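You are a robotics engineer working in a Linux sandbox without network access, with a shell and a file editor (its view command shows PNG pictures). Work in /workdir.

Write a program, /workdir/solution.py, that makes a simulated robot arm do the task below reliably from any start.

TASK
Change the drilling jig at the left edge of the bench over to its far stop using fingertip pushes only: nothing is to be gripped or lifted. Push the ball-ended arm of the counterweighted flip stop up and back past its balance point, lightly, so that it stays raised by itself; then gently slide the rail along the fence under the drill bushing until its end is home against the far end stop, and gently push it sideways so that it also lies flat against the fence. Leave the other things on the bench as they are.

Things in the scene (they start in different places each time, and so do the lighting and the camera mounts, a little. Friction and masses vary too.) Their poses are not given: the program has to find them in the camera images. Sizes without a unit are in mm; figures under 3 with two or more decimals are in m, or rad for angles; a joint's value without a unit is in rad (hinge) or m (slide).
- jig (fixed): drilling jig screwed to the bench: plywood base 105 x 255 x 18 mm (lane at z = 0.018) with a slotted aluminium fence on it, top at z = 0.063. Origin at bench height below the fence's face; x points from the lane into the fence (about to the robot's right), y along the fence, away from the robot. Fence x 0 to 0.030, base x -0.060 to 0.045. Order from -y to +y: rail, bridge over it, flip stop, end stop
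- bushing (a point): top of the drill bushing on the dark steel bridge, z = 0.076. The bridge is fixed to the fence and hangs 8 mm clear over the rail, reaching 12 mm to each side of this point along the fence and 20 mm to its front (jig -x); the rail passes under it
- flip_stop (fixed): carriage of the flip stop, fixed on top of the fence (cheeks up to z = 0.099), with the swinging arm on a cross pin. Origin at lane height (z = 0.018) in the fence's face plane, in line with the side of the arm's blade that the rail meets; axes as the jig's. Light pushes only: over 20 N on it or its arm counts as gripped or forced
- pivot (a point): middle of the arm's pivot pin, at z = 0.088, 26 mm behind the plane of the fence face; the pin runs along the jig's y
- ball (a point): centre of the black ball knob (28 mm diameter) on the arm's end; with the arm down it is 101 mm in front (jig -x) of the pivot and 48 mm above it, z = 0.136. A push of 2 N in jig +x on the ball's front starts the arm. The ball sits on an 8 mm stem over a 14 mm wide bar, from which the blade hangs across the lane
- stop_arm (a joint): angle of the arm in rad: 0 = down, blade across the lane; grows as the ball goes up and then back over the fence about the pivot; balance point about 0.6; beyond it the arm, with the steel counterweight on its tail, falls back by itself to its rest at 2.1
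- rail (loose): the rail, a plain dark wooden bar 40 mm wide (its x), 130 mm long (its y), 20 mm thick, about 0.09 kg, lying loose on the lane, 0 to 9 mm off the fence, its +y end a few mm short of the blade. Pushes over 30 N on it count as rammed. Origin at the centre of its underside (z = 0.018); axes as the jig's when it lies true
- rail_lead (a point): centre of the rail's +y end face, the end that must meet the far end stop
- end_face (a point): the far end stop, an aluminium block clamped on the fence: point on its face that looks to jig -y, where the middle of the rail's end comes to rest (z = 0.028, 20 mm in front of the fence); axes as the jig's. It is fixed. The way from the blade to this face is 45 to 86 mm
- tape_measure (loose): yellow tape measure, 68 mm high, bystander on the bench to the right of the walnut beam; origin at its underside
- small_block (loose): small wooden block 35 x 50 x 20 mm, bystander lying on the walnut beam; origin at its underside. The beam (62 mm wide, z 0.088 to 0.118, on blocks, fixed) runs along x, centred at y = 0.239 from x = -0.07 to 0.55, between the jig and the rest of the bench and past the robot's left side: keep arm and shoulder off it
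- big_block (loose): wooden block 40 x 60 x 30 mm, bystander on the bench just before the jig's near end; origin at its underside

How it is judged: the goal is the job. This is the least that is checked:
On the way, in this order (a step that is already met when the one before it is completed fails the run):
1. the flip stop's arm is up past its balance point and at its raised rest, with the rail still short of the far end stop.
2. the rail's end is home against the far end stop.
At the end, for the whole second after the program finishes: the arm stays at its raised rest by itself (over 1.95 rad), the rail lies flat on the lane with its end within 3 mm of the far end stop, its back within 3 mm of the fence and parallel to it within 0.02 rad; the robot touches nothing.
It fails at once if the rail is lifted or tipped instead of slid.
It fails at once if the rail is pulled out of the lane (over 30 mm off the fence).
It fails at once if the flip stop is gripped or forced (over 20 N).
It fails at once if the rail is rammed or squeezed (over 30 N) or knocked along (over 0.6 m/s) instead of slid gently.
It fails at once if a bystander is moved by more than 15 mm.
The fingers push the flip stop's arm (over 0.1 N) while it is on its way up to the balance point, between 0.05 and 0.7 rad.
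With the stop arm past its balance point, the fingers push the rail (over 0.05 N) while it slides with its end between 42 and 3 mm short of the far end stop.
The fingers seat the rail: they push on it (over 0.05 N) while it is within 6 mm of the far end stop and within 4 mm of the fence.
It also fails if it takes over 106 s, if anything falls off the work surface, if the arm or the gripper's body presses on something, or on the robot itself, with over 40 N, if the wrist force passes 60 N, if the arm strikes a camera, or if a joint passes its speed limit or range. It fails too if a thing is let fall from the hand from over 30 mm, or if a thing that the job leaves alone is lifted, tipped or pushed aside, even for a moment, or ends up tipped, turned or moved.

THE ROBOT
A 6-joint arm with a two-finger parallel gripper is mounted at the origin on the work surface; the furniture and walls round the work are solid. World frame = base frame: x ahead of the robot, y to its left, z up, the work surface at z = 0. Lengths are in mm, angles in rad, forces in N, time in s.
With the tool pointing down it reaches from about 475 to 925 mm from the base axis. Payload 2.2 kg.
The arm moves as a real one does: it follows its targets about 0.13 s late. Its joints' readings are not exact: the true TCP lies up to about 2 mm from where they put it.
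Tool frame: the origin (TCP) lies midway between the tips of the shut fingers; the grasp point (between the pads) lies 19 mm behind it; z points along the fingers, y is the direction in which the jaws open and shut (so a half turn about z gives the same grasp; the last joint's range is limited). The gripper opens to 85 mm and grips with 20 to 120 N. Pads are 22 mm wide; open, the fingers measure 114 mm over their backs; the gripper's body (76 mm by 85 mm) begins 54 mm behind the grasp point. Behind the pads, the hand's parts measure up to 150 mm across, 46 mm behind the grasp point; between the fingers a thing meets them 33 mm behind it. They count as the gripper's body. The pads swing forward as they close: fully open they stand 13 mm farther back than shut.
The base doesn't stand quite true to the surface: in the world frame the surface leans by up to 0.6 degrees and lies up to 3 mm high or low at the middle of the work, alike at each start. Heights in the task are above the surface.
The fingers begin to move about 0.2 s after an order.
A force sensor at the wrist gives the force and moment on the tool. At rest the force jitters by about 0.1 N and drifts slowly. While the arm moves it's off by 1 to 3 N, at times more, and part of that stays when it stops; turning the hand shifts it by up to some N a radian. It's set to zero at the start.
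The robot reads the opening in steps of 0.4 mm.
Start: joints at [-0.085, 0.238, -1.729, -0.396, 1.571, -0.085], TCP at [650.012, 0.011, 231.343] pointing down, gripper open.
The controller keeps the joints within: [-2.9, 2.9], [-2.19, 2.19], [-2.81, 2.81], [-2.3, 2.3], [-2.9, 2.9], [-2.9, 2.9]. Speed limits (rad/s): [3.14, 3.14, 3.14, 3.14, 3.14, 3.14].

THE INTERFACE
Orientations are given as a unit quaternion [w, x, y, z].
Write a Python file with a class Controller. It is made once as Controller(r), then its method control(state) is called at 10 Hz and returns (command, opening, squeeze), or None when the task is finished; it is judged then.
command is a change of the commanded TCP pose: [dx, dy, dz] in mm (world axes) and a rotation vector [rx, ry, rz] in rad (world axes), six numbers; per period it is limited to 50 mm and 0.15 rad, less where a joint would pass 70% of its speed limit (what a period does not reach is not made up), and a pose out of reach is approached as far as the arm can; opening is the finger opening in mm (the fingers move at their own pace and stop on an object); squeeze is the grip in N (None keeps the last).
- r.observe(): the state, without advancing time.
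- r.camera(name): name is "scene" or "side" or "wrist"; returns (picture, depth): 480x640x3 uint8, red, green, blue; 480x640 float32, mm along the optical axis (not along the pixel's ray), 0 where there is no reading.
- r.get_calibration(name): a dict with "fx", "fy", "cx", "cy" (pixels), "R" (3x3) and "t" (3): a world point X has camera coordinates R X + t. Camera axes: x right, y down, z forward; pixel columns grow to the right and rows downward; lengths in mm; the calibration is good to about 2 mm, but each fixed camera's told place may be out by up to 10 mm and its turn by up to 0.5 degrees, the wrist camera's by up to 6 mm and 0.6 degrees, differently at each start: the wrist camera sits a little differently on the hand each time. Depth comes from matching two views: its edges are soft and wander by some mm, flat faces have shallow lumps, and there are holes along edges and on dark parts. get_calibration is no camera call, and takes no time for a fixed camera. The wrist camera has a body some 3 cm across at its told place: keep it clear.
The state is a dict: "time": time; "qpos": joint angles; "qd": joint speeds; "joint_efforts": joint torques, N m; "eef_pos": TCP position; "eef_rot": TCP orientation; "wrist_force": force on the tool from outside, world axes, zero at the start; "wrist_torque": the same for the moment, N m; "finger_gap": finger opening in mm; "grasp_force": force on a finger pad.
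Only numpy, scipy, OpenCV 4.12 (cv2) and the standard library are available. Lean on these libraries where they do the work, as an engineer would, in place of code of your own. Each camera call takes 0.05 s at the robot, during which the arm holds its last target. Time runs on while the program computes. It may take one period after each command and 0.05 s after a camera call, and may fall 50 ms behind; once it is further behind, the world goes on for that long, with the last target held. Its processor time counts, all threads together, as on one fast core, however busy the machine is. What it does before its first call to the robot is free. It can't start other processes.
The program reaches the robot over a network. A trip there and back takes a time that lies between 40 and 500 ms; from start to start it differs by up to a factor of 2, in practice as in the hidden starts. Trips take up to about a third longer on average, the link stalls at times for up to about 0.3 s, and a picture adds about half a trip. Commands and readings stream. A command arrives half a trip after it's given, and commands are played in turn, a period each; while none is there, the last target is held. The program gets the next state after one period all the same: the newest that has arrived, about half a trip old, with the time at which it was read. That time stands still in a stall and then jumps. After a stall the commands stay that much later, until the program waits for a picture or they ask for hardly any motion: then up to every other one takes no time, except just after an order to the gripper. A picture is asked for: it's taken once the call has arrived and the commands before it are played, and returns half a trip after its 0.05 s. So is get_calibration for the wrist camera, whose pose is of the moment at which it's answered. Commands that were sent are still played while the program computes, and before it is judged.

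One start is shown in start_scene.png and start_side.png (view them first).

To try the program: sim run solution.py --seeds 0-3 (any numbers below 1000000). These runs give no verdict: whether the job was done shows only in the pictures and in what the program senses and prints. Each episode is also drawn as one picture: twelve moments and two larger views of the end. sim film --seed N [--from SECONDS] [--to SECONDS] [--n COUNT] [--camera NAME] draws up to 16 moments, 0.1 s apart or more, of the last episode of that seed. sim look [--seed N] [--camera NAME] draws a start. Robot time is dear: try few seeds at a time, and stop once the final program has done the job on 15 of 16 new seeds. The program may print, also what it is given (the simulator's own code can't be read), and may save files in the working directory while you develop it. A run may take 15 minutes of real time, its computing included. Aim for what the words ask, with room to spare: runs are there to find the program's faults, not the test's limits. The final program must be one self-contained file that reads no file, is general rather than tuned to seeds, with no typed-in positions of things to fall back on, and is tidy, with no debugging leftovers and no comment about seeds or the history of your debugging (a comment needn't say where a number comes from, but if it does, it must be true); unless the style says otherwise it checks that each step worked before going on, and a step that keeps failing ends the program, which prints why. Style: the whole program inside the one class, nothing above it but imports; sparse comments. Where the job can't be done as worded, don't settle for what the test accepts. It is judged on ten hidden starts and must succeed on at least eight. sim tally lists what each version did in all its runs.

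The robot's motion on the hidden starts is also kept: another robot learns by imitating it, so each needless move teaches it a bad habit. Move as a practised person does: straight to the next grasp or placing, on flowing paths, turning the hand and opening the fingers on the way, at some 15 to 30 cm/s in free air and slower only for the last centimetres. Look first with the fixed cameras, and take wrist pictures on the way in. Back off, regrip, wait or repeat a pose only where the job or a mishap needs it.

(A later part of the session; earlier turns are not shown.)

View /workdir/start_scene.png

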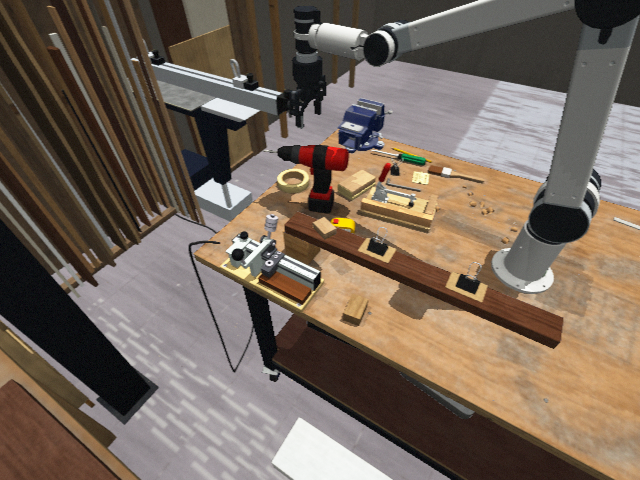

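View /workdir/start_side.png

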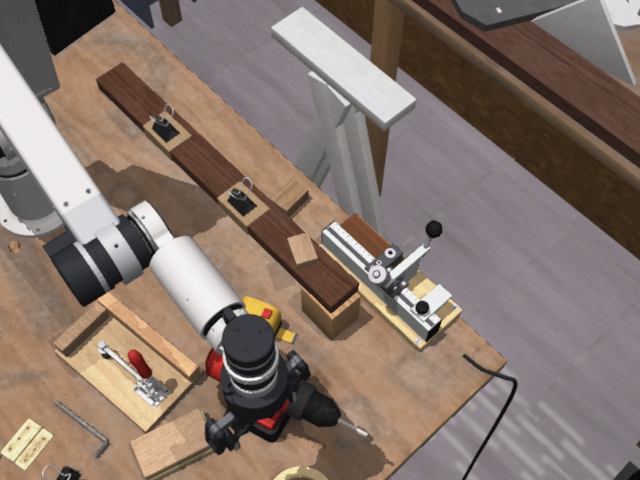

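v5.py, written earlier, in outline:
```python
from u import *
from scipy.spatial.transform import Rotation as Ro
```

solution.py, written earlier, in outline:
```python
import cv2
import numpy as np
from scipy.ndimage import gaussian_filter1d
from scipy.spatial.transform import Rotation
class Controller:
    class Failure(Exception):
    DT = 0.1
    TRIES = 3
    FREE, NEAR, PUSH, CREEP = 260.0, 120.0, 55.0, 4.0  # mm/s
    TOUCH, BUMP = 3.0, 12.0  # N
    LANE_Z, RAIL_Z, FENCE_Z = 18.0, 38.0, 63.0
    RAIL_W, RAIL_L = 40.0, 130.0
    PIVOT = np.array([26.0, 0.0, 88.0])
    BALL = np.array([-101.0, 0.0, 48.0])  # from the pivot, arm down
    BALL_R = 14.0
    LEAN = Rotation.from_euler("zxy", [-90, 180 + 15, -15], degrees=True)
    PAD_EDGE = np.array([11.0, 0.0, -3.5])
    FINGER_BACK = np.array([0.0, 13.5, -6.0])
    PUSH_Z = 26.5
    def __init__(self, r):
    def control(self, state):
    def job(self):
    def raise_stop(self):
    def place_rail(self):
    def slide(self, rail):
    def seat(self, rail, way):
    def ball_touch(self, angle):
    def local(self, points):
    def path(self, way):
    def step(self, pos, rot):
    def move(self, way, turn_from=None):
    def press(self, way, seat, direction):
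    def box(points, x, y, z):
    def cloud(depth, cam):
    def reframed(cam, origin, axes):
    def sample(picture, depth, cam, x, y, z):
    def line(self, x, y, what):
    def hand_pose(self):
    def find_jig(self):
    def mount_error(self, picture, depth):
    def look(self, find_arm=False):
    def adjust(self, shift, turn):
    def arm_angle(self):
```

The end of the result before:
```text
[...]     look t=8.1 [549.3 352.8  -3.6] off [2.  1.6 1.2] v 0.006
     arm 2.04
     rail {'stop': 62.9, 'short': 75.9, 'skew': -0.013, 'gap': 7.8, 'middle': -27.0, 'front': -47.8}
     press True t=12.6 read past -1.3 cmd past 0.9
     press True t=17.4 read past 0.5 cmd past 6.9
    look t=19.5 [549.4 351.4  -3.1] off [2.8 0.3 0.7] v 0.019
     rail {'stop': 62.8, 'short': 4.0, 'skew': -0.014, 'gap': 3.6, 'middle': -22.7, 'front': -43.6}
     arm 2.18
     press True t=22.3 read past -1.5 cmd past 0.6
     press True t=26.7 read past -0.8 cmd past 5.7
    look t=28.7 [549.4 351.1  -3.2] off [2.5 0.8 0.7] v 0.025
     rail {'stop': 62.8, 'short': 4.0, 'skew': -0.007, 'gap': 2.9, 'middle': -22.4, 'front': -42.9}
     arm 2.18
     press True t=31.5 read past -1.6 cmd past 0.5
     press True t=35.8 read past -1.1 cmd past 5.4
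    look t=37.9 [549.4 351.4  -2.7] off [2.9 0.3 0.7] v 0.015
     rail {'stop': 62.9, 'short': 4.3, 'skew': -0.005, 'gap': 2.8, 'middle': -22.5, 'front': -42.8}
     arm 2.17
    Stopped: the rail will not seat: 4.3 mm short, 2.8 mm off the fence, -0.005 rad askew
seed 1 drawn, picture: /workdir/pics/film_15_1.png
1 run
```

```bash
cd /workdir; cat > lg.py <<'E'
import sys,pickle,numpy as np
np.set_printoptions(linewidth=200,precision=1,suppress=True)
log,pics=pickle.load(open(f'd/run_{sys.argv[1]}.pkl','rb'))
for l in log:
    if float(sys.argv[2])<=l[0]<=float(sys.argv[3]): print('%.2f'%l[0],l[1],l[2],l[3],l[4])
E
python3 lg.py 5727 3 19.6; cat > pv.py <<'E'
import sys,pickle,numpy as np,cv2
from solution import Controller as C
rows=[]
for id in sys.argv[1:]:
  log,pics=pickle.load(open(f'd/run_{id}.pkl','rb'));r=[]
  for p in pics[1:3]:
    c=C(None);c.__dict__.update(p);o=c.find_rail()
    x,y=np.arange(-70,35,.25),np.arange(90,-110,-.25);col,_=c.sample(c.picture,c.depth,c.cam,x[None],y[:,None],38.)
    a=col[...,::-1].astype(np.uint8).copy();a[::4,280]=(0,255,0);a[int((90-o['stop'])*4),::4]=(0,255,0);a[int((90-o['stop']+o['short'])*4),::4]=(255,0,0);a[::4,int((70+o['middle']+20)*4)]=(255,0,0)
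    r+=[cv2.resize(p['picture'][:400,200:560,::-1],None,fx=2,fy=2),a] if len(sys.argv)==2 else [a]
  rows.append(np.hstack(r))
cv2.imwrite('a.png',np.hstack(rows))
E
python3 pv.py 5727
```

View /workdir/a.png

```text
3.02 [-120.     0.2  190.4] [-31.   10.6 210.7] [-0.1 -0.3 -0.5] go
3.10 [-121.7    0.   190.1] [-52.    8.3 206.9] [-0.1 -0.3 -0.1] go
3.22 [-122.    0.  190.] [-79.9   5.1 201.9] [-1.   0.9 -0.7] go
3.32 [-122.2    0.3  193.6] [-101.5    1.9  201.9] [-0.8 -0.5 -0.6] go
4.00 [-122.     0.4  192. ] [-120.6    4.6  195.1] [0.2 0.4 0.3] go
4.10 [-121.4    0.5  187.8] [-122.1    3.5  195. ] [-0.9 -0.6  0.2] go
4.20 [-120.5    0.8  180.1] [-123.1    2.8  195. ] [-0.5 -0.3  0.5] go
4.30 [-119.2    1.2  169.8] [-123.4    2.5  194.9] [-0.6 -0.1  0.6] go
4.41 [-117.8    1.7  158.2] [-124.     2.1  194.6] [-0.7 -0.5  1.2] go
4.51 [-116.3    2.1  146.4] [-124.4    2.3  193.7] [-0.7 -0.3  0.7] go
4.61 [-114.6    2.5  135.3] [-125.1    3.1  191.4] [-0.5  0.5  1.8] go
4.70 [-112.4    2.9  125.9] [-124.4    2.4  184.7] [ 0.6  0.3 -0.3] go
4.78 [-109.3    3.2  119.7] [-124.     2.3  178. ] [-0.2 -0.2  0.8] go
4.90 [-105.2    3.3  117.6] [-122.     2.5  165.1] [-0.8 -0.5  0.7] go
5.00 [-100.7    3.3  119.1] [-119.8    3.1  153.2] [ 0.1 -1.   1.5] go
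5.10 [-96.2   3.2 123.3] [-117.9    3.6  141.6] [-1.3 -0.2  0.2] go
5.20 [-91.9   3.1 129.2] [-115.7    4.   131.4] [-0.8 -0.6  0.5] go
5.32 [-87.4   3.  135.8] [-112.4    4.3  122.9] [-0.5 -0.8  0.6] go
5.41 [-82.6   2.9 142.4] [-109.3    4.6  119.8] [-0.2 -0.8 -0.2] go
5.51 [-77.4   2.8 148.7] [-104.8    4.3  117.2] [-0.6 -0.1  0. ] go
5.59 [-71.7   2.6 154.6] [-101.     4.2  118.8] [-1.2  0.2 -0.2] go
5.68 [-65.7   2.5 160.2] [-98.3   4.5 124.6] [-1.2 -0.2 -0.6] go
5.82 [-59.3   2.4 165.3] [-93.8   3.8 134.1] [-1.8  0.1 -0.3] go
5.91 [-52.5   2.2 169.9] [-90.    3.3 140.6] [-2.7  0.   0.1] go
5.96 [-45.4   2.1 174.1] [-87.9   3.  143.9] [-1.6 -0.1  0.1] go
6.09 [-38.2   1.8 177.7] [-81.1   3.  152.9] [-5.4 -1.3  3.5] go
6.21 [-31.4   0.8 181. ] [-74.6   3.1 160.4] [-7.  -3.3  6.1] go
6.30 [-26.3  -2.  183.7] [-69.2   3.  165.9] [-6.8 -3.4  6.2] go
6.42 [-24.1  -7.3 185.3] [-62.    3.  172.3] [-7.8 -4.6  8.9] go
6.48 [-25.4 -14.9 184.7] [-57.7   3.  175.7] [-7.1 -5.4  8.5] go
6.60 [-29.8 -23.4 180.4] [-46.6   2.9 178.3] [-0.9 -0.5 -0.3] go
6.70 [-36.3 -31.6 172.7] [-34.9   3.7 179.3] [ 1.3 -2.1  1.1] go
6.81 [-43.6 -39.3 162.9] [-27.4   2.3 182.6] [-1.3 -0.4 -0.6] go
6.91 [-50.5 -45.9 153.4] [-24.7  -2.  185. ] [-0.6 -0.9  0.3] go
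7.00 [-55.6 -50.8 146.1] [-24.5  -7.9 185.5] [-0.1 -0.4  0.8] go
7.11 [-58.6 -53.6 142. ] [-28.6 -17.3 182.6] [-1.9 -0.5  1.5] go
7.19 [-59.7 -54.7 140.4] [-33.7 -24.5 178.2] [-1.2 -0.9 -0.3] go
7.29 [-60. -55. 140.] [-41.3 -32.4 172.2] [ 1.1 -0.3  0.6] go
7.41 [-60. -55. 140.] [-49.6 -41.2 160.7] [ 0.5 -0.9  0.8] go
7.51 [-60.5 -55.2 139.3] [-56.6 -47.2 151.3] [ 0.4 -0.6  1. ] press1
8.24 [-60.  -57.1 137.9] [-61.6 -52.3 140.8] [-0.9 -0.5  0.5] press1
8.35 [-58.8 -62.3 134.3] [-61.7 -52.4 140.7] [-0.7 -0.5  0.6] press1
8.44 [-56.5 -71.5 127.8] [-62.  -52.8 140.6] [-0.8 -0.5  0.5] press1
8.55 [-53.4 -84.  118.9] [-62.4 -53.2 140.5] [-0.9 -0.3  0.7] press1
8.63 [-49.9 -98.  109.1] [-62.5 -53.7 140. ] [-0.9 -0.3  0.9] press1
8.71 [ -46.3 -112.4   98.9] [-62.3 -55.  138.7] [-0.3 -0.3  0.1] press1
8.82 [ -42.8 -126.7   88.7] [-61.6 -58.1 135.6] [0.1 0.5 0.5] press1
8.92 [ -39.3 -140.1   78.7] [-60.1 -64.1 131.2] [-1.3 -1.2  0.1] press1
9.02 [ -36.2 -151.2   69. ] [-57.9 -74.1 124.6] [-0.  -0.5 -0.3] press1
9.15 [ -33.7 -158.5   59.7] [-53.8 -91.4 112.5] [-0.9 -0.   1.6] press1
9.25 [ -31.7 -161.7   50.9] [ -50.3 -105.5  102.6] [-0.9  0.9  1.4] press1
9.33 [ -30.1 -162.1   42.8] [ -47.4 -117.4   94.2] [-0.1 -0.5  1. ] press1
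9.44 [ -28.9 -160.8   35.7] [ -43.6 -132.4   83.3] [-1.2 -0.9  1.5] press1
9.54 [ -28.  -158.1   30.6] [ -40.6 -144.1   75. ] [-0.9 -0.4  1.1] press1
9.64 [ -27.6 -154.2   27.8] [ -38.7 -153.5   66.4] [ 0.1 -1.1  0.2] press1
9.74 [ -27.4 -149.3   26.7] [ -37.9 -160.    57.5] [-0.1  0.1  1.4] press1
9.85 [ -27.4 -143.9   26.5] [ -36.1 -162.1   48.3] [-0.2 -0.4  1.3] press1
9.93 [ -27.4 -138.4   26.5] [ -34.  -161.1   41.7] [-0.8  0.1  0.1] press1
10.06 [ -27.4 -132.9   26.5] [ -30.8 -158.3   33.4] [-1.   0.5  1. ] press1
10.14 [ -27.4 -127.4   26.5] [ -28.4 -155.9   29.1] [0.4 0.1 0.8] press1
10.24 [ -27.4 -121.9   26.5] [ -27.5 -150.3   27.5] [-0.1 -0.1  1.7] press1
10.35 [ -27.4 -116.4   26.5] [ -28.5 -144.6   27.3] [-0.1 -0.4  1.4] press1
10.45 [ -27.4 -110.9   26.5] [ -29.  -139.    27.5] [-0.7 -0.5  1.5] press1
10.53 [ -27.4 -105.4   26.5] [ -29.3 -134.1   27.9] [-0.1 -0.4 -0.1] press1
10.60 [-27.4 -99.9  26.5] [ -29.5 -130.3   28. ] [-0.4  0.6  0.3] press1
10.71 [-27.4 -94.5  26.5] [ -29.7 -124.5   27.9] [-0.3 -0.8  1.8] press1
10.84 [-27.4 -89.5  26.5] [ -29.8 -117.4   27.8] [-1.3 -1.5  1.6] press1
10.94 [-27.4 -85.5  26.5] [ -29.8 -112.    27.7] [-1.4 -0.5  2.1] press1
11.05 [-27.4 -82.9  26.5] [ -29.8 -106.1   27.6] [-0.7 -1.6  1.9] press1
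11.15 [-27.4 -81.5  26.5] [ -29.7 -100.7   27.6] [-0.6 -0.5  0.6] press1
11.26 [-27.4 -80.8  26.5] [-29.7 -94.8  27.5] [-0.9 -0.3  1.6] press1
11.33 [-27.4 -80.3  26.5] [-29.7 -91.   27.5] [-1.7 -0.7  1.2] press1
11.44 [-27.4 -79.9  26.5] [-29.7 -86.2  27.5] [ 0.2 -0.8  0.7] press1
11.54 [-27.4 -79.5  26.5] [-29.7 -82.9  27.5] [-0.3 -1.2  1.3] press1
11.64 [-27.4 -79.1  26.5] [-29.7 -80.9  27.5] [-0.3 -0.7  1.1] press1
11.75 [-27.4 -78.7  26.5] [-29.7 -79.8  27.5] [-0.6 -0.6  1.1] press1
11.83 [-27.4 -78.3  26.5] [-29.7 -79.3  27.5] [-0.6 -0.8  1.3] press1
11.96 [-27.4 -77.9  26.5] [-29.7 -78.7  27.5] [-0.4 -0.7  1.3] press1
12.03 [-27.4 -77.5  26.5] [-29.7 -78.4  27.5] [-0.3 -0.5  1.1] press1
12.14 [-27.4 -77.1  26.5] [-29.8 -78.1  27.5] [-0.2 -2.2  2.1] press1
12.22 [-27.4 -76.7  26.5] [-30.1 -78.1  27.5] [ 0.1 -2.   2.6] press1
12.34 [-27.4 -76.3  26.5] [-30.5 -78.   27.4] [ 1.3 -3.6  3.5] press1
12.44 [-27.4 -75.9  26.5] [-31.3 -78.1  27.4] [ 1.  -3.   3.4] press1
12.56 [-27.4 -76.1  26.5] [-32.3 -78.1  27.4] [-0.3 -4.5  4. ] press0
12.65 [-27.7 -76.7  26.5] [-32.2 -77.9  27.3] [-0.6 -9.1  7.1] press0
12.70 [-29.1 -78.2  26.7] [-32.3 -77.9  27.3] [ -0.3 -10.5   8.2] press0
12.84 [-33.1 -80.4  27. ] [-32.3 -77.8  27.2] [  0.9 -13.9  10.8] press0
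12.93 [-40.4 -82.7  27.6] [-32.3 -77.7  27.2] [  2.  -16.   12.7] press0
13.05 [-50.1 -84.3  28.4] [-32.3 -77.7  27.2] [  2.1 -16.7  13.1] press0
13.13 [-59.9 -84.2  29.2] [-32.3 -77.7  27.2] [  2.3 -16.6  13.3] press0
13.25 [-67.4 -81.   29.7] [-32.4 -77.8  27.2] [  2.6 -12.2  12.9] press0
13.34 [-71.5 -73.8  29.7] [-33.8 -78.7  26.7] [-5.2 -2.  -2. ] press0
13.45 [-72.8 -63.7  29.4] [-36.5 -78.3  27.5] [ 0.4 -2.1  0.3] press0
13.55 [-72.8 -52.1  28.9] [-45.2 -79.8  29.1] [-0.9 -0.6  1.7] press0
13.65 [-72.5 -40.1  28.3] [-55.8 -80.9  30.2] [-0.4  0.5  0.1] press0
13.74 [-72.  -28.4  27.8] [-65.4 -80.7  30.7] [0.1 0.5 1.3] press0
13.80 [-71.2 -17.6  27.3] [-71.4 -79.9  30.8] [ 0.6 -0.1  0.3] press0
13.95 [-69.4  -9.1  26.9] [-76.8 -68.7  30.6] [-1.2 -1.   0.4] press0
14.05 [-66.3  -3.8  26.6] [-77.4 -57.9  30.1] [ 0.4 -0.2  1.5] press0
14.15 [-62.5  -1.4  26.5] [-76.1 -45.3  29.6] [-0.4  1.   1.2] press0
14.22 [-59.1  -0.7  26.5] [-74.8 -35.8  29.2] [-0.4 -1.1  2.7] press0
14.35 [-57.   -0.6  26.5] [-71.4 -20.   28.6] [-0.7 -0.4  1.1] press0
14.43 [-55.9  -0.6  26.5] [-69.3 -12.   28.3] [-0.1  0.6  0.5] press0
14.55 [-55.3  -0.6  26.5] [-67.8  -4.   27.8] [-1.1 -0.1  0.5] press0
14.64 [-54.9  -0.6  26.5] [-65.3  -1.4  27.1] [-1.  0.  1.] press0
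14.72 [-54.5  -0.6  26.5] [-63.7   0.2  27.4] [-0.7 -0.8  0.7] press0
14.85 [-54.1  -0.6  26.5] [-61.3   1.9  27.8] [-1.4 -0.4  2.1] press0
14.95 [-53.7  -0.6  26.5] [-59.4   1.4  26.7] [-0.7 -0.5  0.9] press0
15.00 [-53.3  -0.6  26.5] [-58.7   1.   26.1] [-0.5  0.1  1.3] press0
15.14 [-52.9  -0.6  26.5] [-57.6   0.6  26. ] [-0.5 -0.2  0.5] press0
15.25 [-52.5  -0.6  26.5] [-57.1   0.6  26.5] [-0.9 -0.3  0.1] press0
15.34 [-52.1  -0.6  26.5] [-56.7   0.7  26.9] [-0.7 -0.1 -0. ] press0
15.45 [-51.7  -0.6  26.5] [-56.3   0.8  27.2] [-0.6 -0.3  0.5] press0
15.53 [-51.3  -0.6  26.5] [-55.9   0.8  27.4] [-0.9 -0.3  0.3] press0
15.64 [-50.9  -0.6  26.5] [-55.5   0.9  27.4] [-0.8 -0.5  0.2] press0
15.75 [-50.5  -0.6  26.5] [-55.1   0.9  27.5] [-1.1 -0.4 -0. ] press0
15.84 [-50.1  -0.6  26.5] [-54.7   0.9  27.5] [-0.7 -0.4  0.2] press0
15.95 [-49.7  -0.6  26.5] [-54.3   0.9  27.5] [-0.7 -0.3  0.4] press0
16.03 [-49.3  -0.6  26.5] [-53.9   0.9  27.5] [-0.8 -0.8  0.3] press0
16.14 [-48.9  -0.6  26.5] [-53.5   0.9  27.5] [-0.8 -0.5  0.2] press0
16.25 [-48.5  -0.6  26.5] [-53.1   0.9  27.5] [-0.9 -0.4  0.2] press0
16.34 [-48.1  -0.6  26.5] [-52.7   0.9  27.5] [-0.8 -0.3  0.4] press0
16.41 [-47.7  -0.6  26.5] [-52.4   0.9  27.5] [-0.8 -0.4  0.5] press0
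16.56 [-47.3  -0.6  26.5] [-51.8   0.9  27.5] [-0.9 -0.4 -0. ] press0
16.64 [-46.9  -0.6  26.5] [-51.5   0.8  27.5] [-0.9 -0.   0.5] press0
16.75 [-46.5  -0.6  26.5] [-51.4   0.7  27.5] [-1.5 -0.2  0.6] press0
16.84 [-46.1  -0.6  26.5] [-51.4   0.5  27.6] [-1.4  0.2  0. ] press0
16.96 [-45.7  -0.6  26.5] [-51.5   0.2  27.6] [-1.2  0.3  0.5] press0
17.05 [-45.4  -0.6  26.5] [-51.5  -0.1  27.5] [-1.3  0.1  0.3] press0
17.12 [-45.   -0.6  26.5] [-51.5  -0.2  27.5] [-1.6  0.   0.4] press0
17.23 [-44.7  -0.6  26.5] [-51.5  -0.5  27.5] [-1.3  0.2  0.3] press0
17.34 [-44.6  -0.6  26.5] [-51.2  -0.4  27.5] [-4.1 -0.9 -0.3] press0
17.45 [-44.8  -0.6  26.5] [-51.   -0.4  27.7] [-6.8 -1.4  0.4] go
17.55 [-45.5  -0.6  26.5] [-51.   -0.4  27.8] [-7.5 -1.3 -0.1] go
17.63 [-47.5  -0.7  26.9] [-50.9  -0.4  27.9] [-8.  -1.2  0. ] go
17.75 [-51.1  -1.4  28.7] [-50.9  -0.4  28.1] [-8.4 -0.9  0.3] go
17.83 [-56.   -3.3  33.7] [-50.9  -0.4  28.1] [-8.9 -1.1  0.1] go
17.94 [-61.6  -7.   43. ] [-50.9  -0.4  28.2] [-8.8 -0.9  0.3] go
18.05 [-67.5 -12.1  56.1] [-50.9  -0.4  28.2] [-8.8 -0.9  0.2] go
18.11 [-73.4 -17.9  71.1] [-50.9  -0.4  28.2] [-8.9 -0.7  0.1] go
18.24 [-79.1 -23.7  86. ] [-51.2  -0.6  28.2] [-3.6  1.1  0.6] go
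18.32 [-83.9 -28.7  98.9] [-51.9  -1.4  29.4] [-1.   0.2 -0.2] go
18.45 [-87.4 -32.3 108.1] [-54.5  -1.5  38.6] [0.4 0.7 0.6] go
18.55 [-89.2 -34.2 112.9] [-62.8  -6.6  50.4] [-1.  -1.1  1.7] go
18.65 [-89.9 -34.9 114.6] [-69.6 -12.1  64.5] [-0.9 -0.4 -0.2] go
18.73 [-90. -35. 115.] [-74.7 -16.8  76.9] [ 0.7 -1.1  1.5] go
18.85 [-90.8 -36.  114.2] [-82.4 -23.7  92.8] [-2.   0.4  1.5] press1
19.56 [-89.3 -37.4 113. ] [-92.  -33.4 115.2] [-0.5 -0.2  0.4] press1
```

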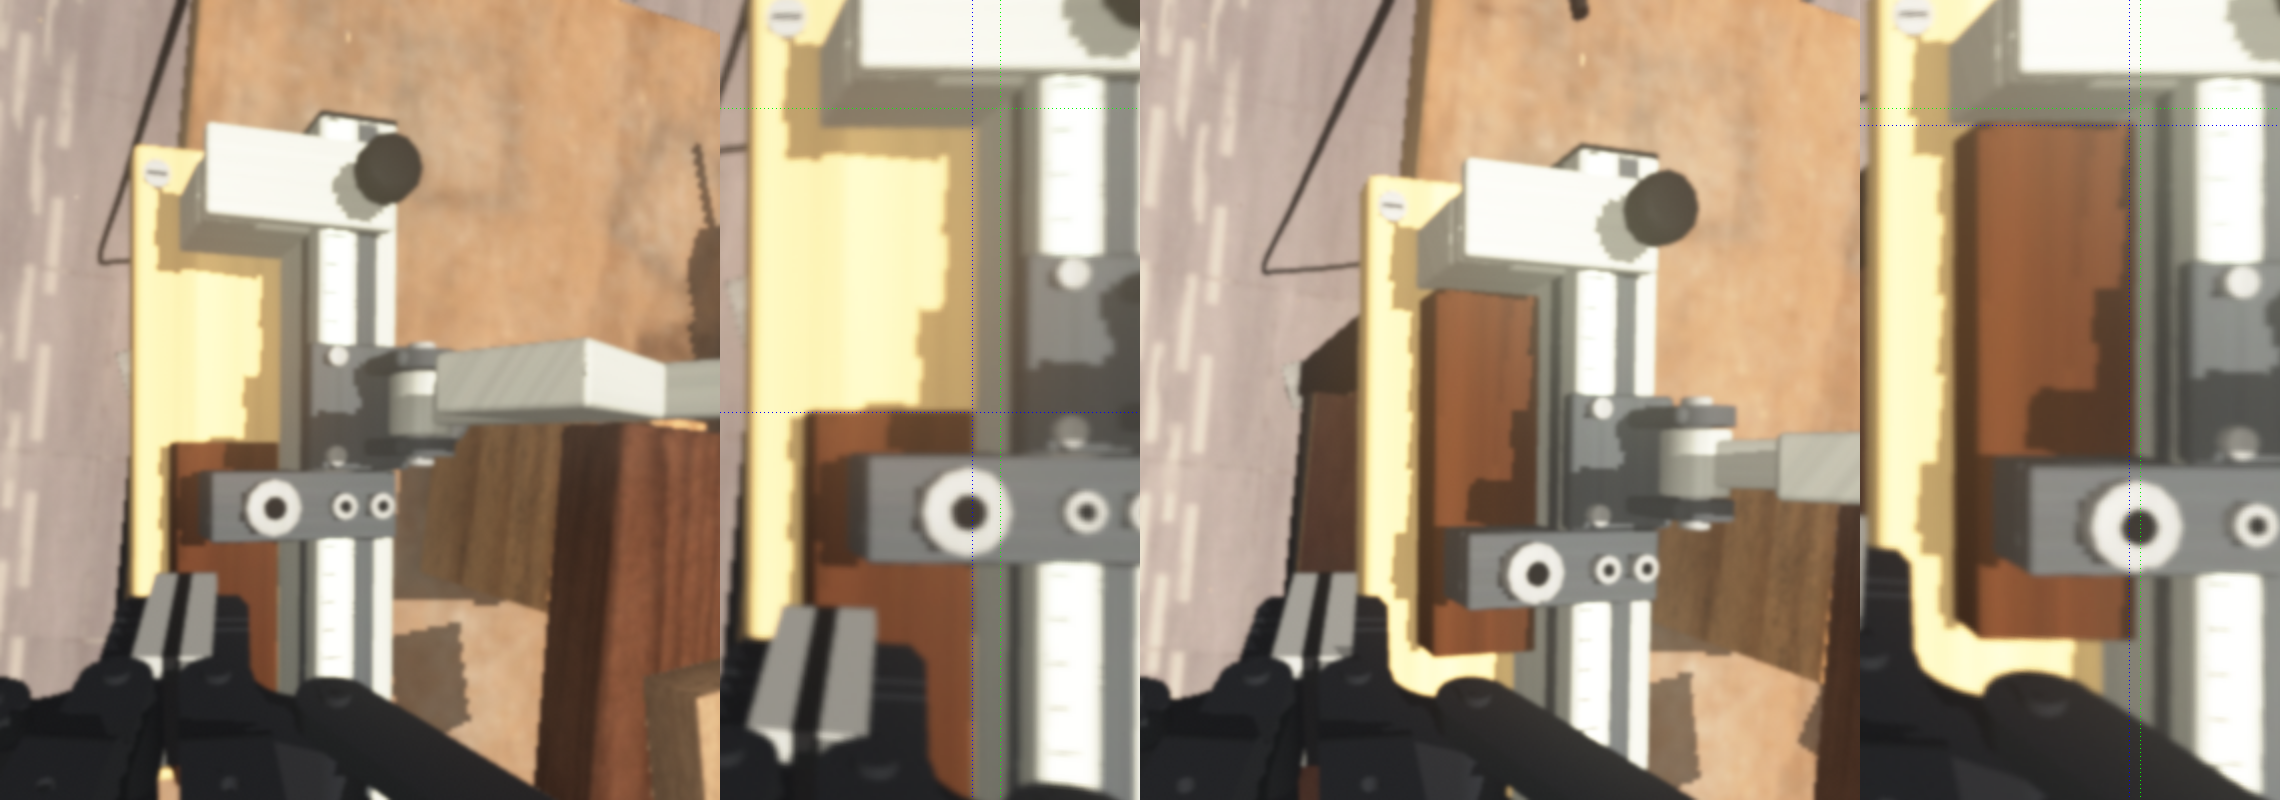

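```bash
cd /workdir; sim film --seed 1 --from 38.5 --to 39.3 --n 1 --camera wrist; python3 - <<'E'
import cv2,pickle,numpy as np
from v5 import plot
from solution import Controller as C
a=cv2.imread('pics/film_15_1.png');print(a.shape)
A=cv2.resize(a[675+50:675+330,250:480],None,fx=4,fy=4,interpolation=cv2.INTER_CUBIC)
log,pics=pickle.load(open('d/ex1.pkl','rb'))
B=cv2.resize(pics[2][0][20:160,270:420,::-1],None,fx=8,fy=8,interpolation=cv2.INTER_CUBIC)
cv2.imwrite('a.png',np.hstack([A,B]))
E
```

View /workdir/a.png

```text
picture: /workdir/pics/part_0_1.png
(1125, 1200, 3)
```

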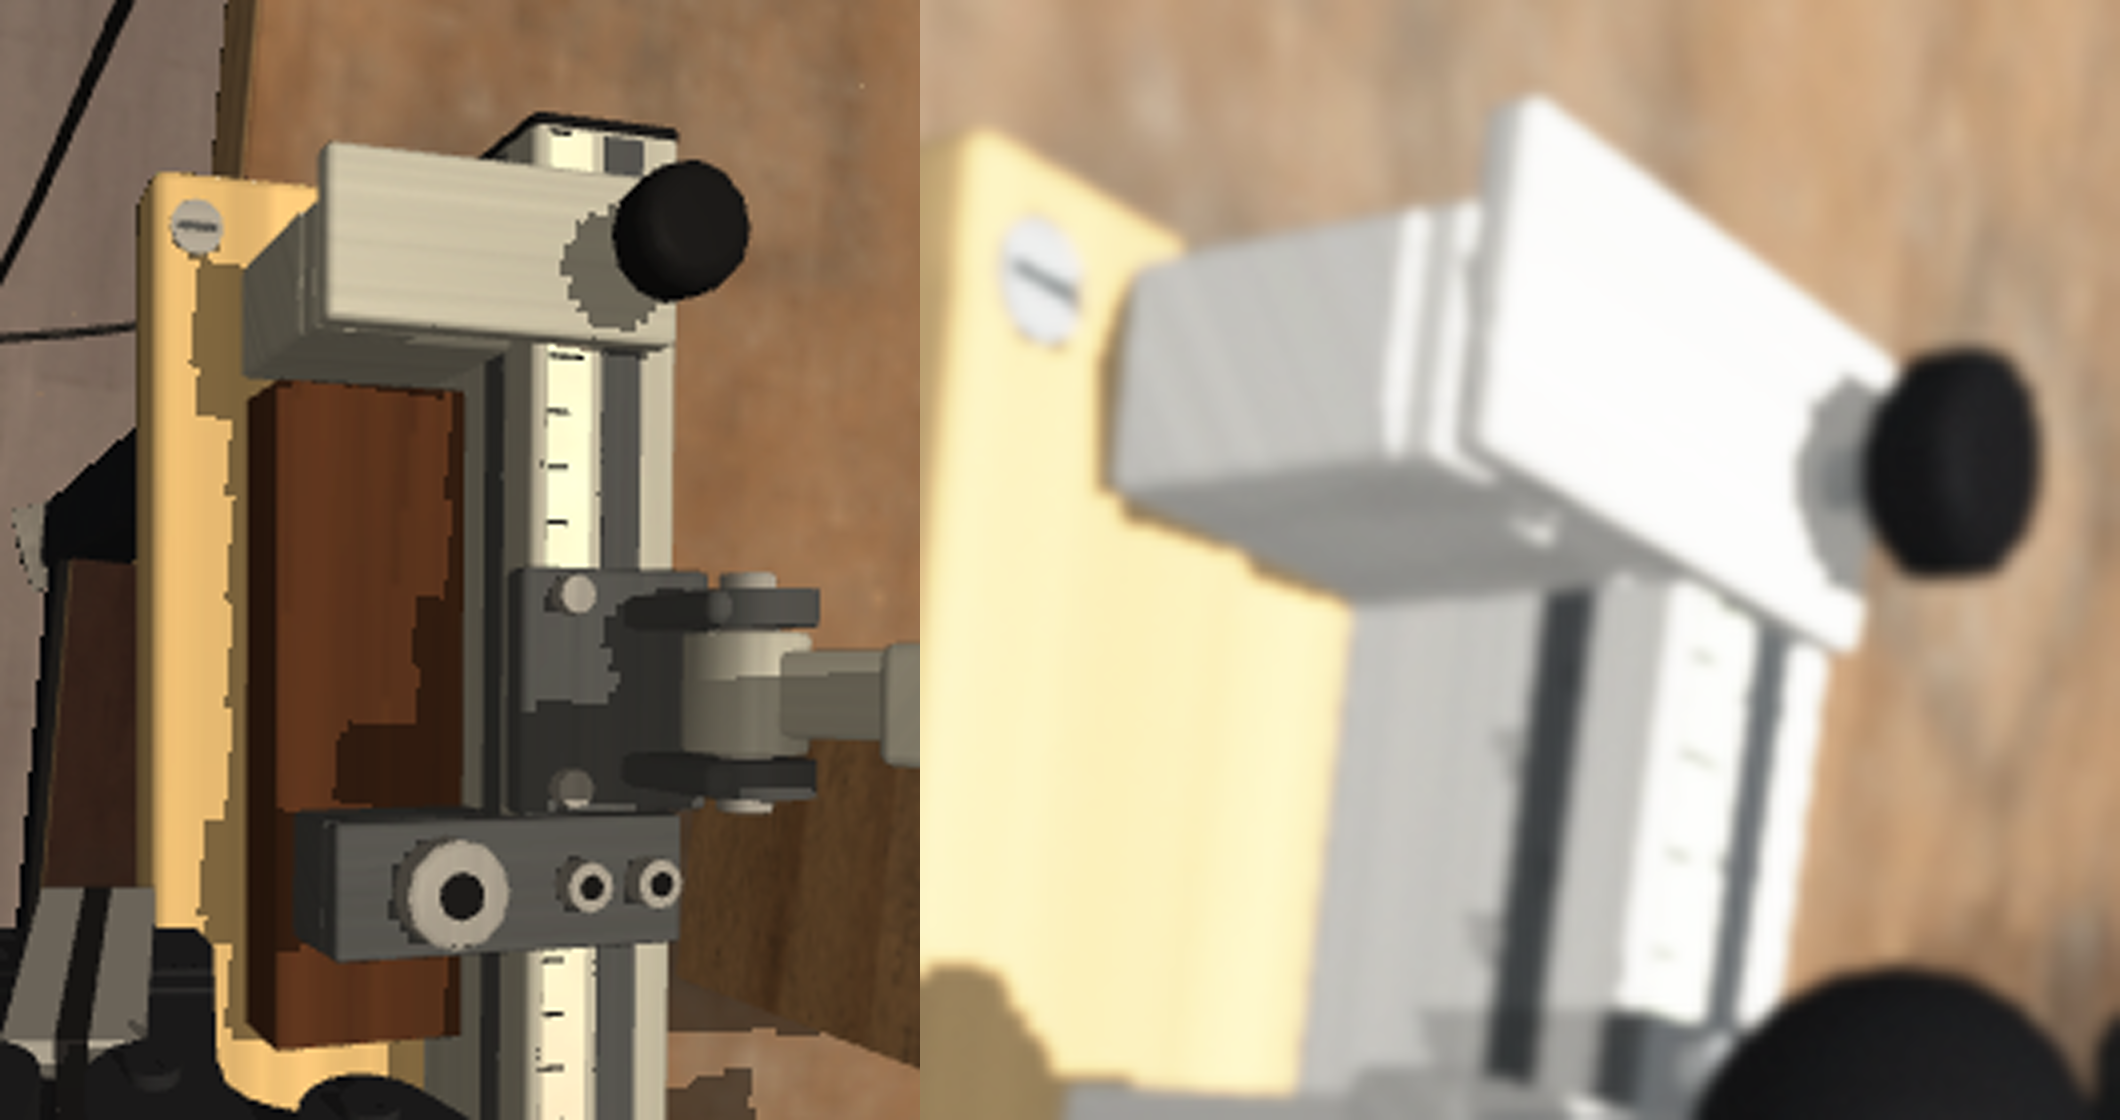

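```bash
cd /workdir; cat > v11.py <<'E'
import pickle,numpy as np,cv2,glob
from scipy.spatial.transform import Rotation as Ro
from scipy.ndimage import gaussian_filter1d as g1
from solution import Controller as C
np.set_printoptions(linewidth=200,precision=1,suppress=True)
class R:
    def __init__(s,pics): s.p=pics;s.k=1
    def camera(s,n): return s.p[0][:2] if n=='scene' else s.p[s.k][:2]
    def get_calibration(s,n): return s.p[0][2] if n=='scene' else s.p[s.k][2]
    def observe(s): return s.p[s.k][3]
def rep(c):
    P=c.box(c.points,(-32,-8),(25,100),(20,75));st=np.median(P[(P[:,2]>30)&(P[:,2]<55),1])
    top=np.median(c.box(c.points,(-32,0),(st+6,st+20),(60,80))[:,2])
    prof=[np.median(P[abs(P[:,2]-z)<2,1]) if (abs(P[:,2]-z)<2).any() else np.nan for z in range(24,66,6)]
    x=np.arange(-32,-8,.5);y=np.arange(st-8,st+8,.1)
    col,_=c.sample(c.picture,c.depth,c.cam,x[None],y[:,None],18.);m=col.mean(1);ch=(m[:,0]-m[:,2])/(m[:,0]+m[:,2]);b=y[g1(ch,5,order=1).argmin()]
    col,_=c.sample(c.picture,c.depth,c.cam,x[None],y[:,None],top);t=y[g1(col.mean((1,2)),5,order=1).argmax()]
    x=np.arange(-8,38,.1);y=np.r_[np.arange(-90,-62,.5),np.arange(25,st-3,.5)]
    col,_=c.sample(c.picture,c.depth,c.cam,x[None],y[:,None],63.);d=g1(np.median(col[...,2],0),4,order=1)
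    e=lambda a,b,s:x[np.argmax(s*d*((x>a)&(x<b)))]
    E=np.array([e(-6,4,1),e(8,18,-1),e(17,26,1),e(25,36,-1)])
    print('bottom %.1f topedge %.1f ztop %.1f'%(b,t-b,top),np.array(prof)-b,'fence',E,E-E[1:3].mean(),'cam',-c.cam['R'].T@c.cam['t'])
if __name__=='__main__':
  for f in sorted(glob.glob('d/ex2*')):
    r=R(pickle.load(open(f,'rb'))[1]);c=C(r);c.find_jig();c.look(True);r.k=2;c.look();rep(c)
  for p in pickle.load(open('d/run_5727.pkl','rb'))[1][1:]:
    c=C(None);c.__dict__.update(p);rep(c)
E
python3 v11.py
```

```text
bottom 69.2 topedge -3.3 ztop 69.2 [-2.5 -3.1 -3.3 -3.3 -3.1 -2.6 -1.6] fence [-3.4 15.2 22.6 30.4] [-22.3  -3.7   3.7  11.5] cam [-97.2 -47.3 311. ]
bottom 74.7 topedge -3.0 ztop 68.9 [-2.1 -2.5 -2.4 -2.3 -2.8 -2.9 -2.2] fence [-0.  14.6 22.1 29.9] [-18.3  -3.7   3.7  11.5] cam [-85.4 -56.6 307.6]
bottom 66.1 topedge -2.4 ztop 69.0 [-1.9 -2.2 -1.8 -1.6 -1.3 -1.4 -1.1] fence [-0.  14.3 22.1 29.6] [-18.2  -3.9   3.9  11.4] cam [-91.2 -46.6 306. ]
bottom 60.1 topedge -3.1 ztop 69.0 [-3.  -2.8 -2.5 -2.4 -2.3 -2.8 -1.7] fence [-0.2 14.4 22.  29.7] [-18.4  -3.8   3.8  11.5] cam [-91.5 -57.5 312. ]
bottom 58.8 topedge -2.6 ztop 68.8 [-1.3 -1.8 -2.1 -2.5 -2.5 -2.4 -1.6] fence [-0.3 14.7 21.8 29.9] [-18.5  -3.5   3.5  11.6] cam [-80.1 -39.1 307.3]
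bottom 72.5 topedge -3.1 ztop 69.0 [-3.3 -3.3 -2.7 -2.8 -3.  -2.9 -1.9] fence [-0.5 14.7 21.8 29.9] [-18.7  -3.5   3.5  11.6] cam [-93.8 -42.6 303.6]
bottom 53.8 topedge -3.2 ztop 68.8 [-2.2 -2.4 -2.4 -2.6 -2.7 -2.6 -2.3] fence [-0.4 14.5 21.5 29.7] [-18.4  -3.5   3.5  11.7] cam [-89.6 -51.2 307.7]
bottom 66.5 topedge -2.4 ztop 69.0 [-1.6 -2.  -2.3 -2.6 -2.6 -2.7 -2.2] fence [-0.4 13.8 21.5 29.3] [-18.   -3.8   3.8  11.6] cam [-84.2 -42.8 309.2]
bottom 64.2 topedge -2.0 ztop 69.1 [-1.  -1.3 -1.4 -1.5 -1.4 -1.3 -0.7] fence [ 0.2 14.4 22.2 29.8] [-18.1  -3.9   3.9  11.5] cam [-90.7 -16.8 295. ]
bottom 50.8 topedge 1.4 ztop 68.0 [47.3 28.2 -5.5 11.6 11.8 12.1 12.4] fence [-0.6 13.9 21.6 29.3] [-18.3  -3.8   3.8  11.5] cam [-122.     1.   268.9]
bottom 44.1 topedge 8.3 ztop 67.7 [54.4 18.2  0.1 18.2 18.5 18.7 19.5] fence [-0.6 14.  21.6 29.3] [-18.4  -3.8   3.8  11.5] cam [-120.5    2.8  269.3]
bottom 44.6 topedge 7.7 ztop 67.8 [53.5 17.2 -0.7 17.7 18.  18.3 18.6] fence [-0.6 13.9 21.6 29.2] [-18.3  -3.8   3.8  11.4] cam [-119.9    2.6  269.2]
```

```bash
cd /workdir; cat > v12.py <<'E'
from v11 import *
import sys
def rr(c,show=False):
    o=c.find_rail();lead=o['stop']-o['short'];back=o['middle']+20
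    def prof(x,y,z,ax):
        col,_=c.sample(c.picture,c.depth,c.cam,x[None],y[:,None],z);return np.median(col,ax)
    def edge(t,m,s):
        lin=(m/255)**2.2;a=t[np.argmax(s*g1(m[:,1],4,order=1))];b=t[np.argmax(s*g1(lin[:,1],4,order=1))];return a,b
    y=np.arange(lead-55,lead-10,.5) if lead>20 else np.arange(-75,-60,.5);bk=back+o['skew']*(y.mean()-lead+65)
    x=np.arange(bk-46,bk-34,.1);f=edge(x,prof(x,y,18.,0),-1)
    x=np.arange(bk-4,bk+5,.1);m=prof(x,y,38.,0);b=edge(x,m,1)
    if show: print(np.c_[x,m][::5].T)
    x=np.arange(back-30,back-10,.5);y=np.arange(lead-4,lead+5,.1);l=edge(y,prof(x,y,38.,1),1)
    y=np.arange(lead-136,lead-122,.1);r=edge(y,prof(x,y,38.,1),-1)
    print('back %.1f'%bk,np.array(b)-bk,'front',np.array(f)-bk,'lead',np.array(l)-lead,'rear',np.array(r)-lead,'skew %.3f short %.1f'%(o['skew'],o['short']))
for f in sorted(glob.glob('d/ex2*')):
    r=R(pickle.load(open(f,'rb'))[1]);c=C(r);c.find_jig();c.look(True);r.k=2;c.look()
    try: rr(c)
    except Exception as e: print(e)
for i,p in enumerate(pickle.load(open('d/run_5727.pkl','rb'))[1][1:]):
    c=C(None);c.__dict__.update(p);rr(c,i==3)
E
python3 v12.py
```

```text
back -6.5 [3.5 3.8] front [-38.1 -38.6] lead [0.3 0.7] rear [-123.3 -123.3] skew 0.015 short 77.5
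back -7.1 [-0.3 -0.2] front [-39.7 -40.3] lead [0.3 0.6] rear [-127.3 -127.3] skew 0.004 short 85.0
back -6.2 [0.9 1. ] front [-38.7 -39.2] lead [0.6 0.8] rear [-130.8 -130.8] skew -0.000 short 77.2
back -6.0 [0.9 0.9] front [-38.8 -39.3] lead [0.7 0.9] rear [-122.6 -122.6] skew 0.001 short 67.4
back -8.3 [0.4 0.6] front [-38.8 -42.8] lead [0.7 1. ] rear [-135.2 -135.3] skew -0.002 short 73.9
back -10.2 [0.4 0.7] front [-38.3 -38.8] lead [0.4 0.6] rear [-122.5 -122.5] skew 0.004 short 78.2
back -6.0 [1.  1.1] front [-38.8 -42.2] lead [0.4 0.6] rear [-134.9 -135.2] skew -0.000 short 59.9
back -7.6 [0.2 0.4] front [-41.7 -41.8] lead [1.1 1.4] rear [-132.5 -132.5] skew -0.013 short 75.6
back -7.1 [0.1 0.3] front [-45.1 -45.2] lead [2.  2.2] rear [-128.3 -128.3] skew -0.013 short 75.9
back -3.2 [2.1 2.3] front [-40.5 -40.6] lead [1.1 1.1] rear [-128.4 -128.6] skew -0.014 short 4.0
back -2.7 [1.8 2. ] front [-37.4 -40.6] lead [1. 1.] rear [-128.5 -128.7] skew -0.007 short 4.0
[[ -6.7  -6.2  -5.7  -5.2  -4.7  -4.2  -3.7  -3.2  -2.7  -2.2  -1.7  -1.2  -0.7  -0.2   0.3   0.8   1.3   1.8]
 [143.5 143.  140.3 135.7 127.8 117.6 106.7 100.7  98.   98.  102.7 108.6 116.8 124.  130.5 133.  134.  134. ]
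 [ 94.6  94.6  93.9  91.6  87.5  82.3  77.1  74.7  74.4  75.6  83.   93.4 106.8 116.7 124.8 128.5 130.  130. ]
 [ 64.8  65.1  64.7  63.5  61.4  58.5  55.8  54.5  55.4  57.6  66.1  77.1  91.  101.9 110.4 114.2 116.  116. ]]
back -2.7 [1.7 1.9] front [-40.7 -40.8] lead [1.2 1.2] rear [-128.4 -128.7] skew -0.005 short 4.3
```

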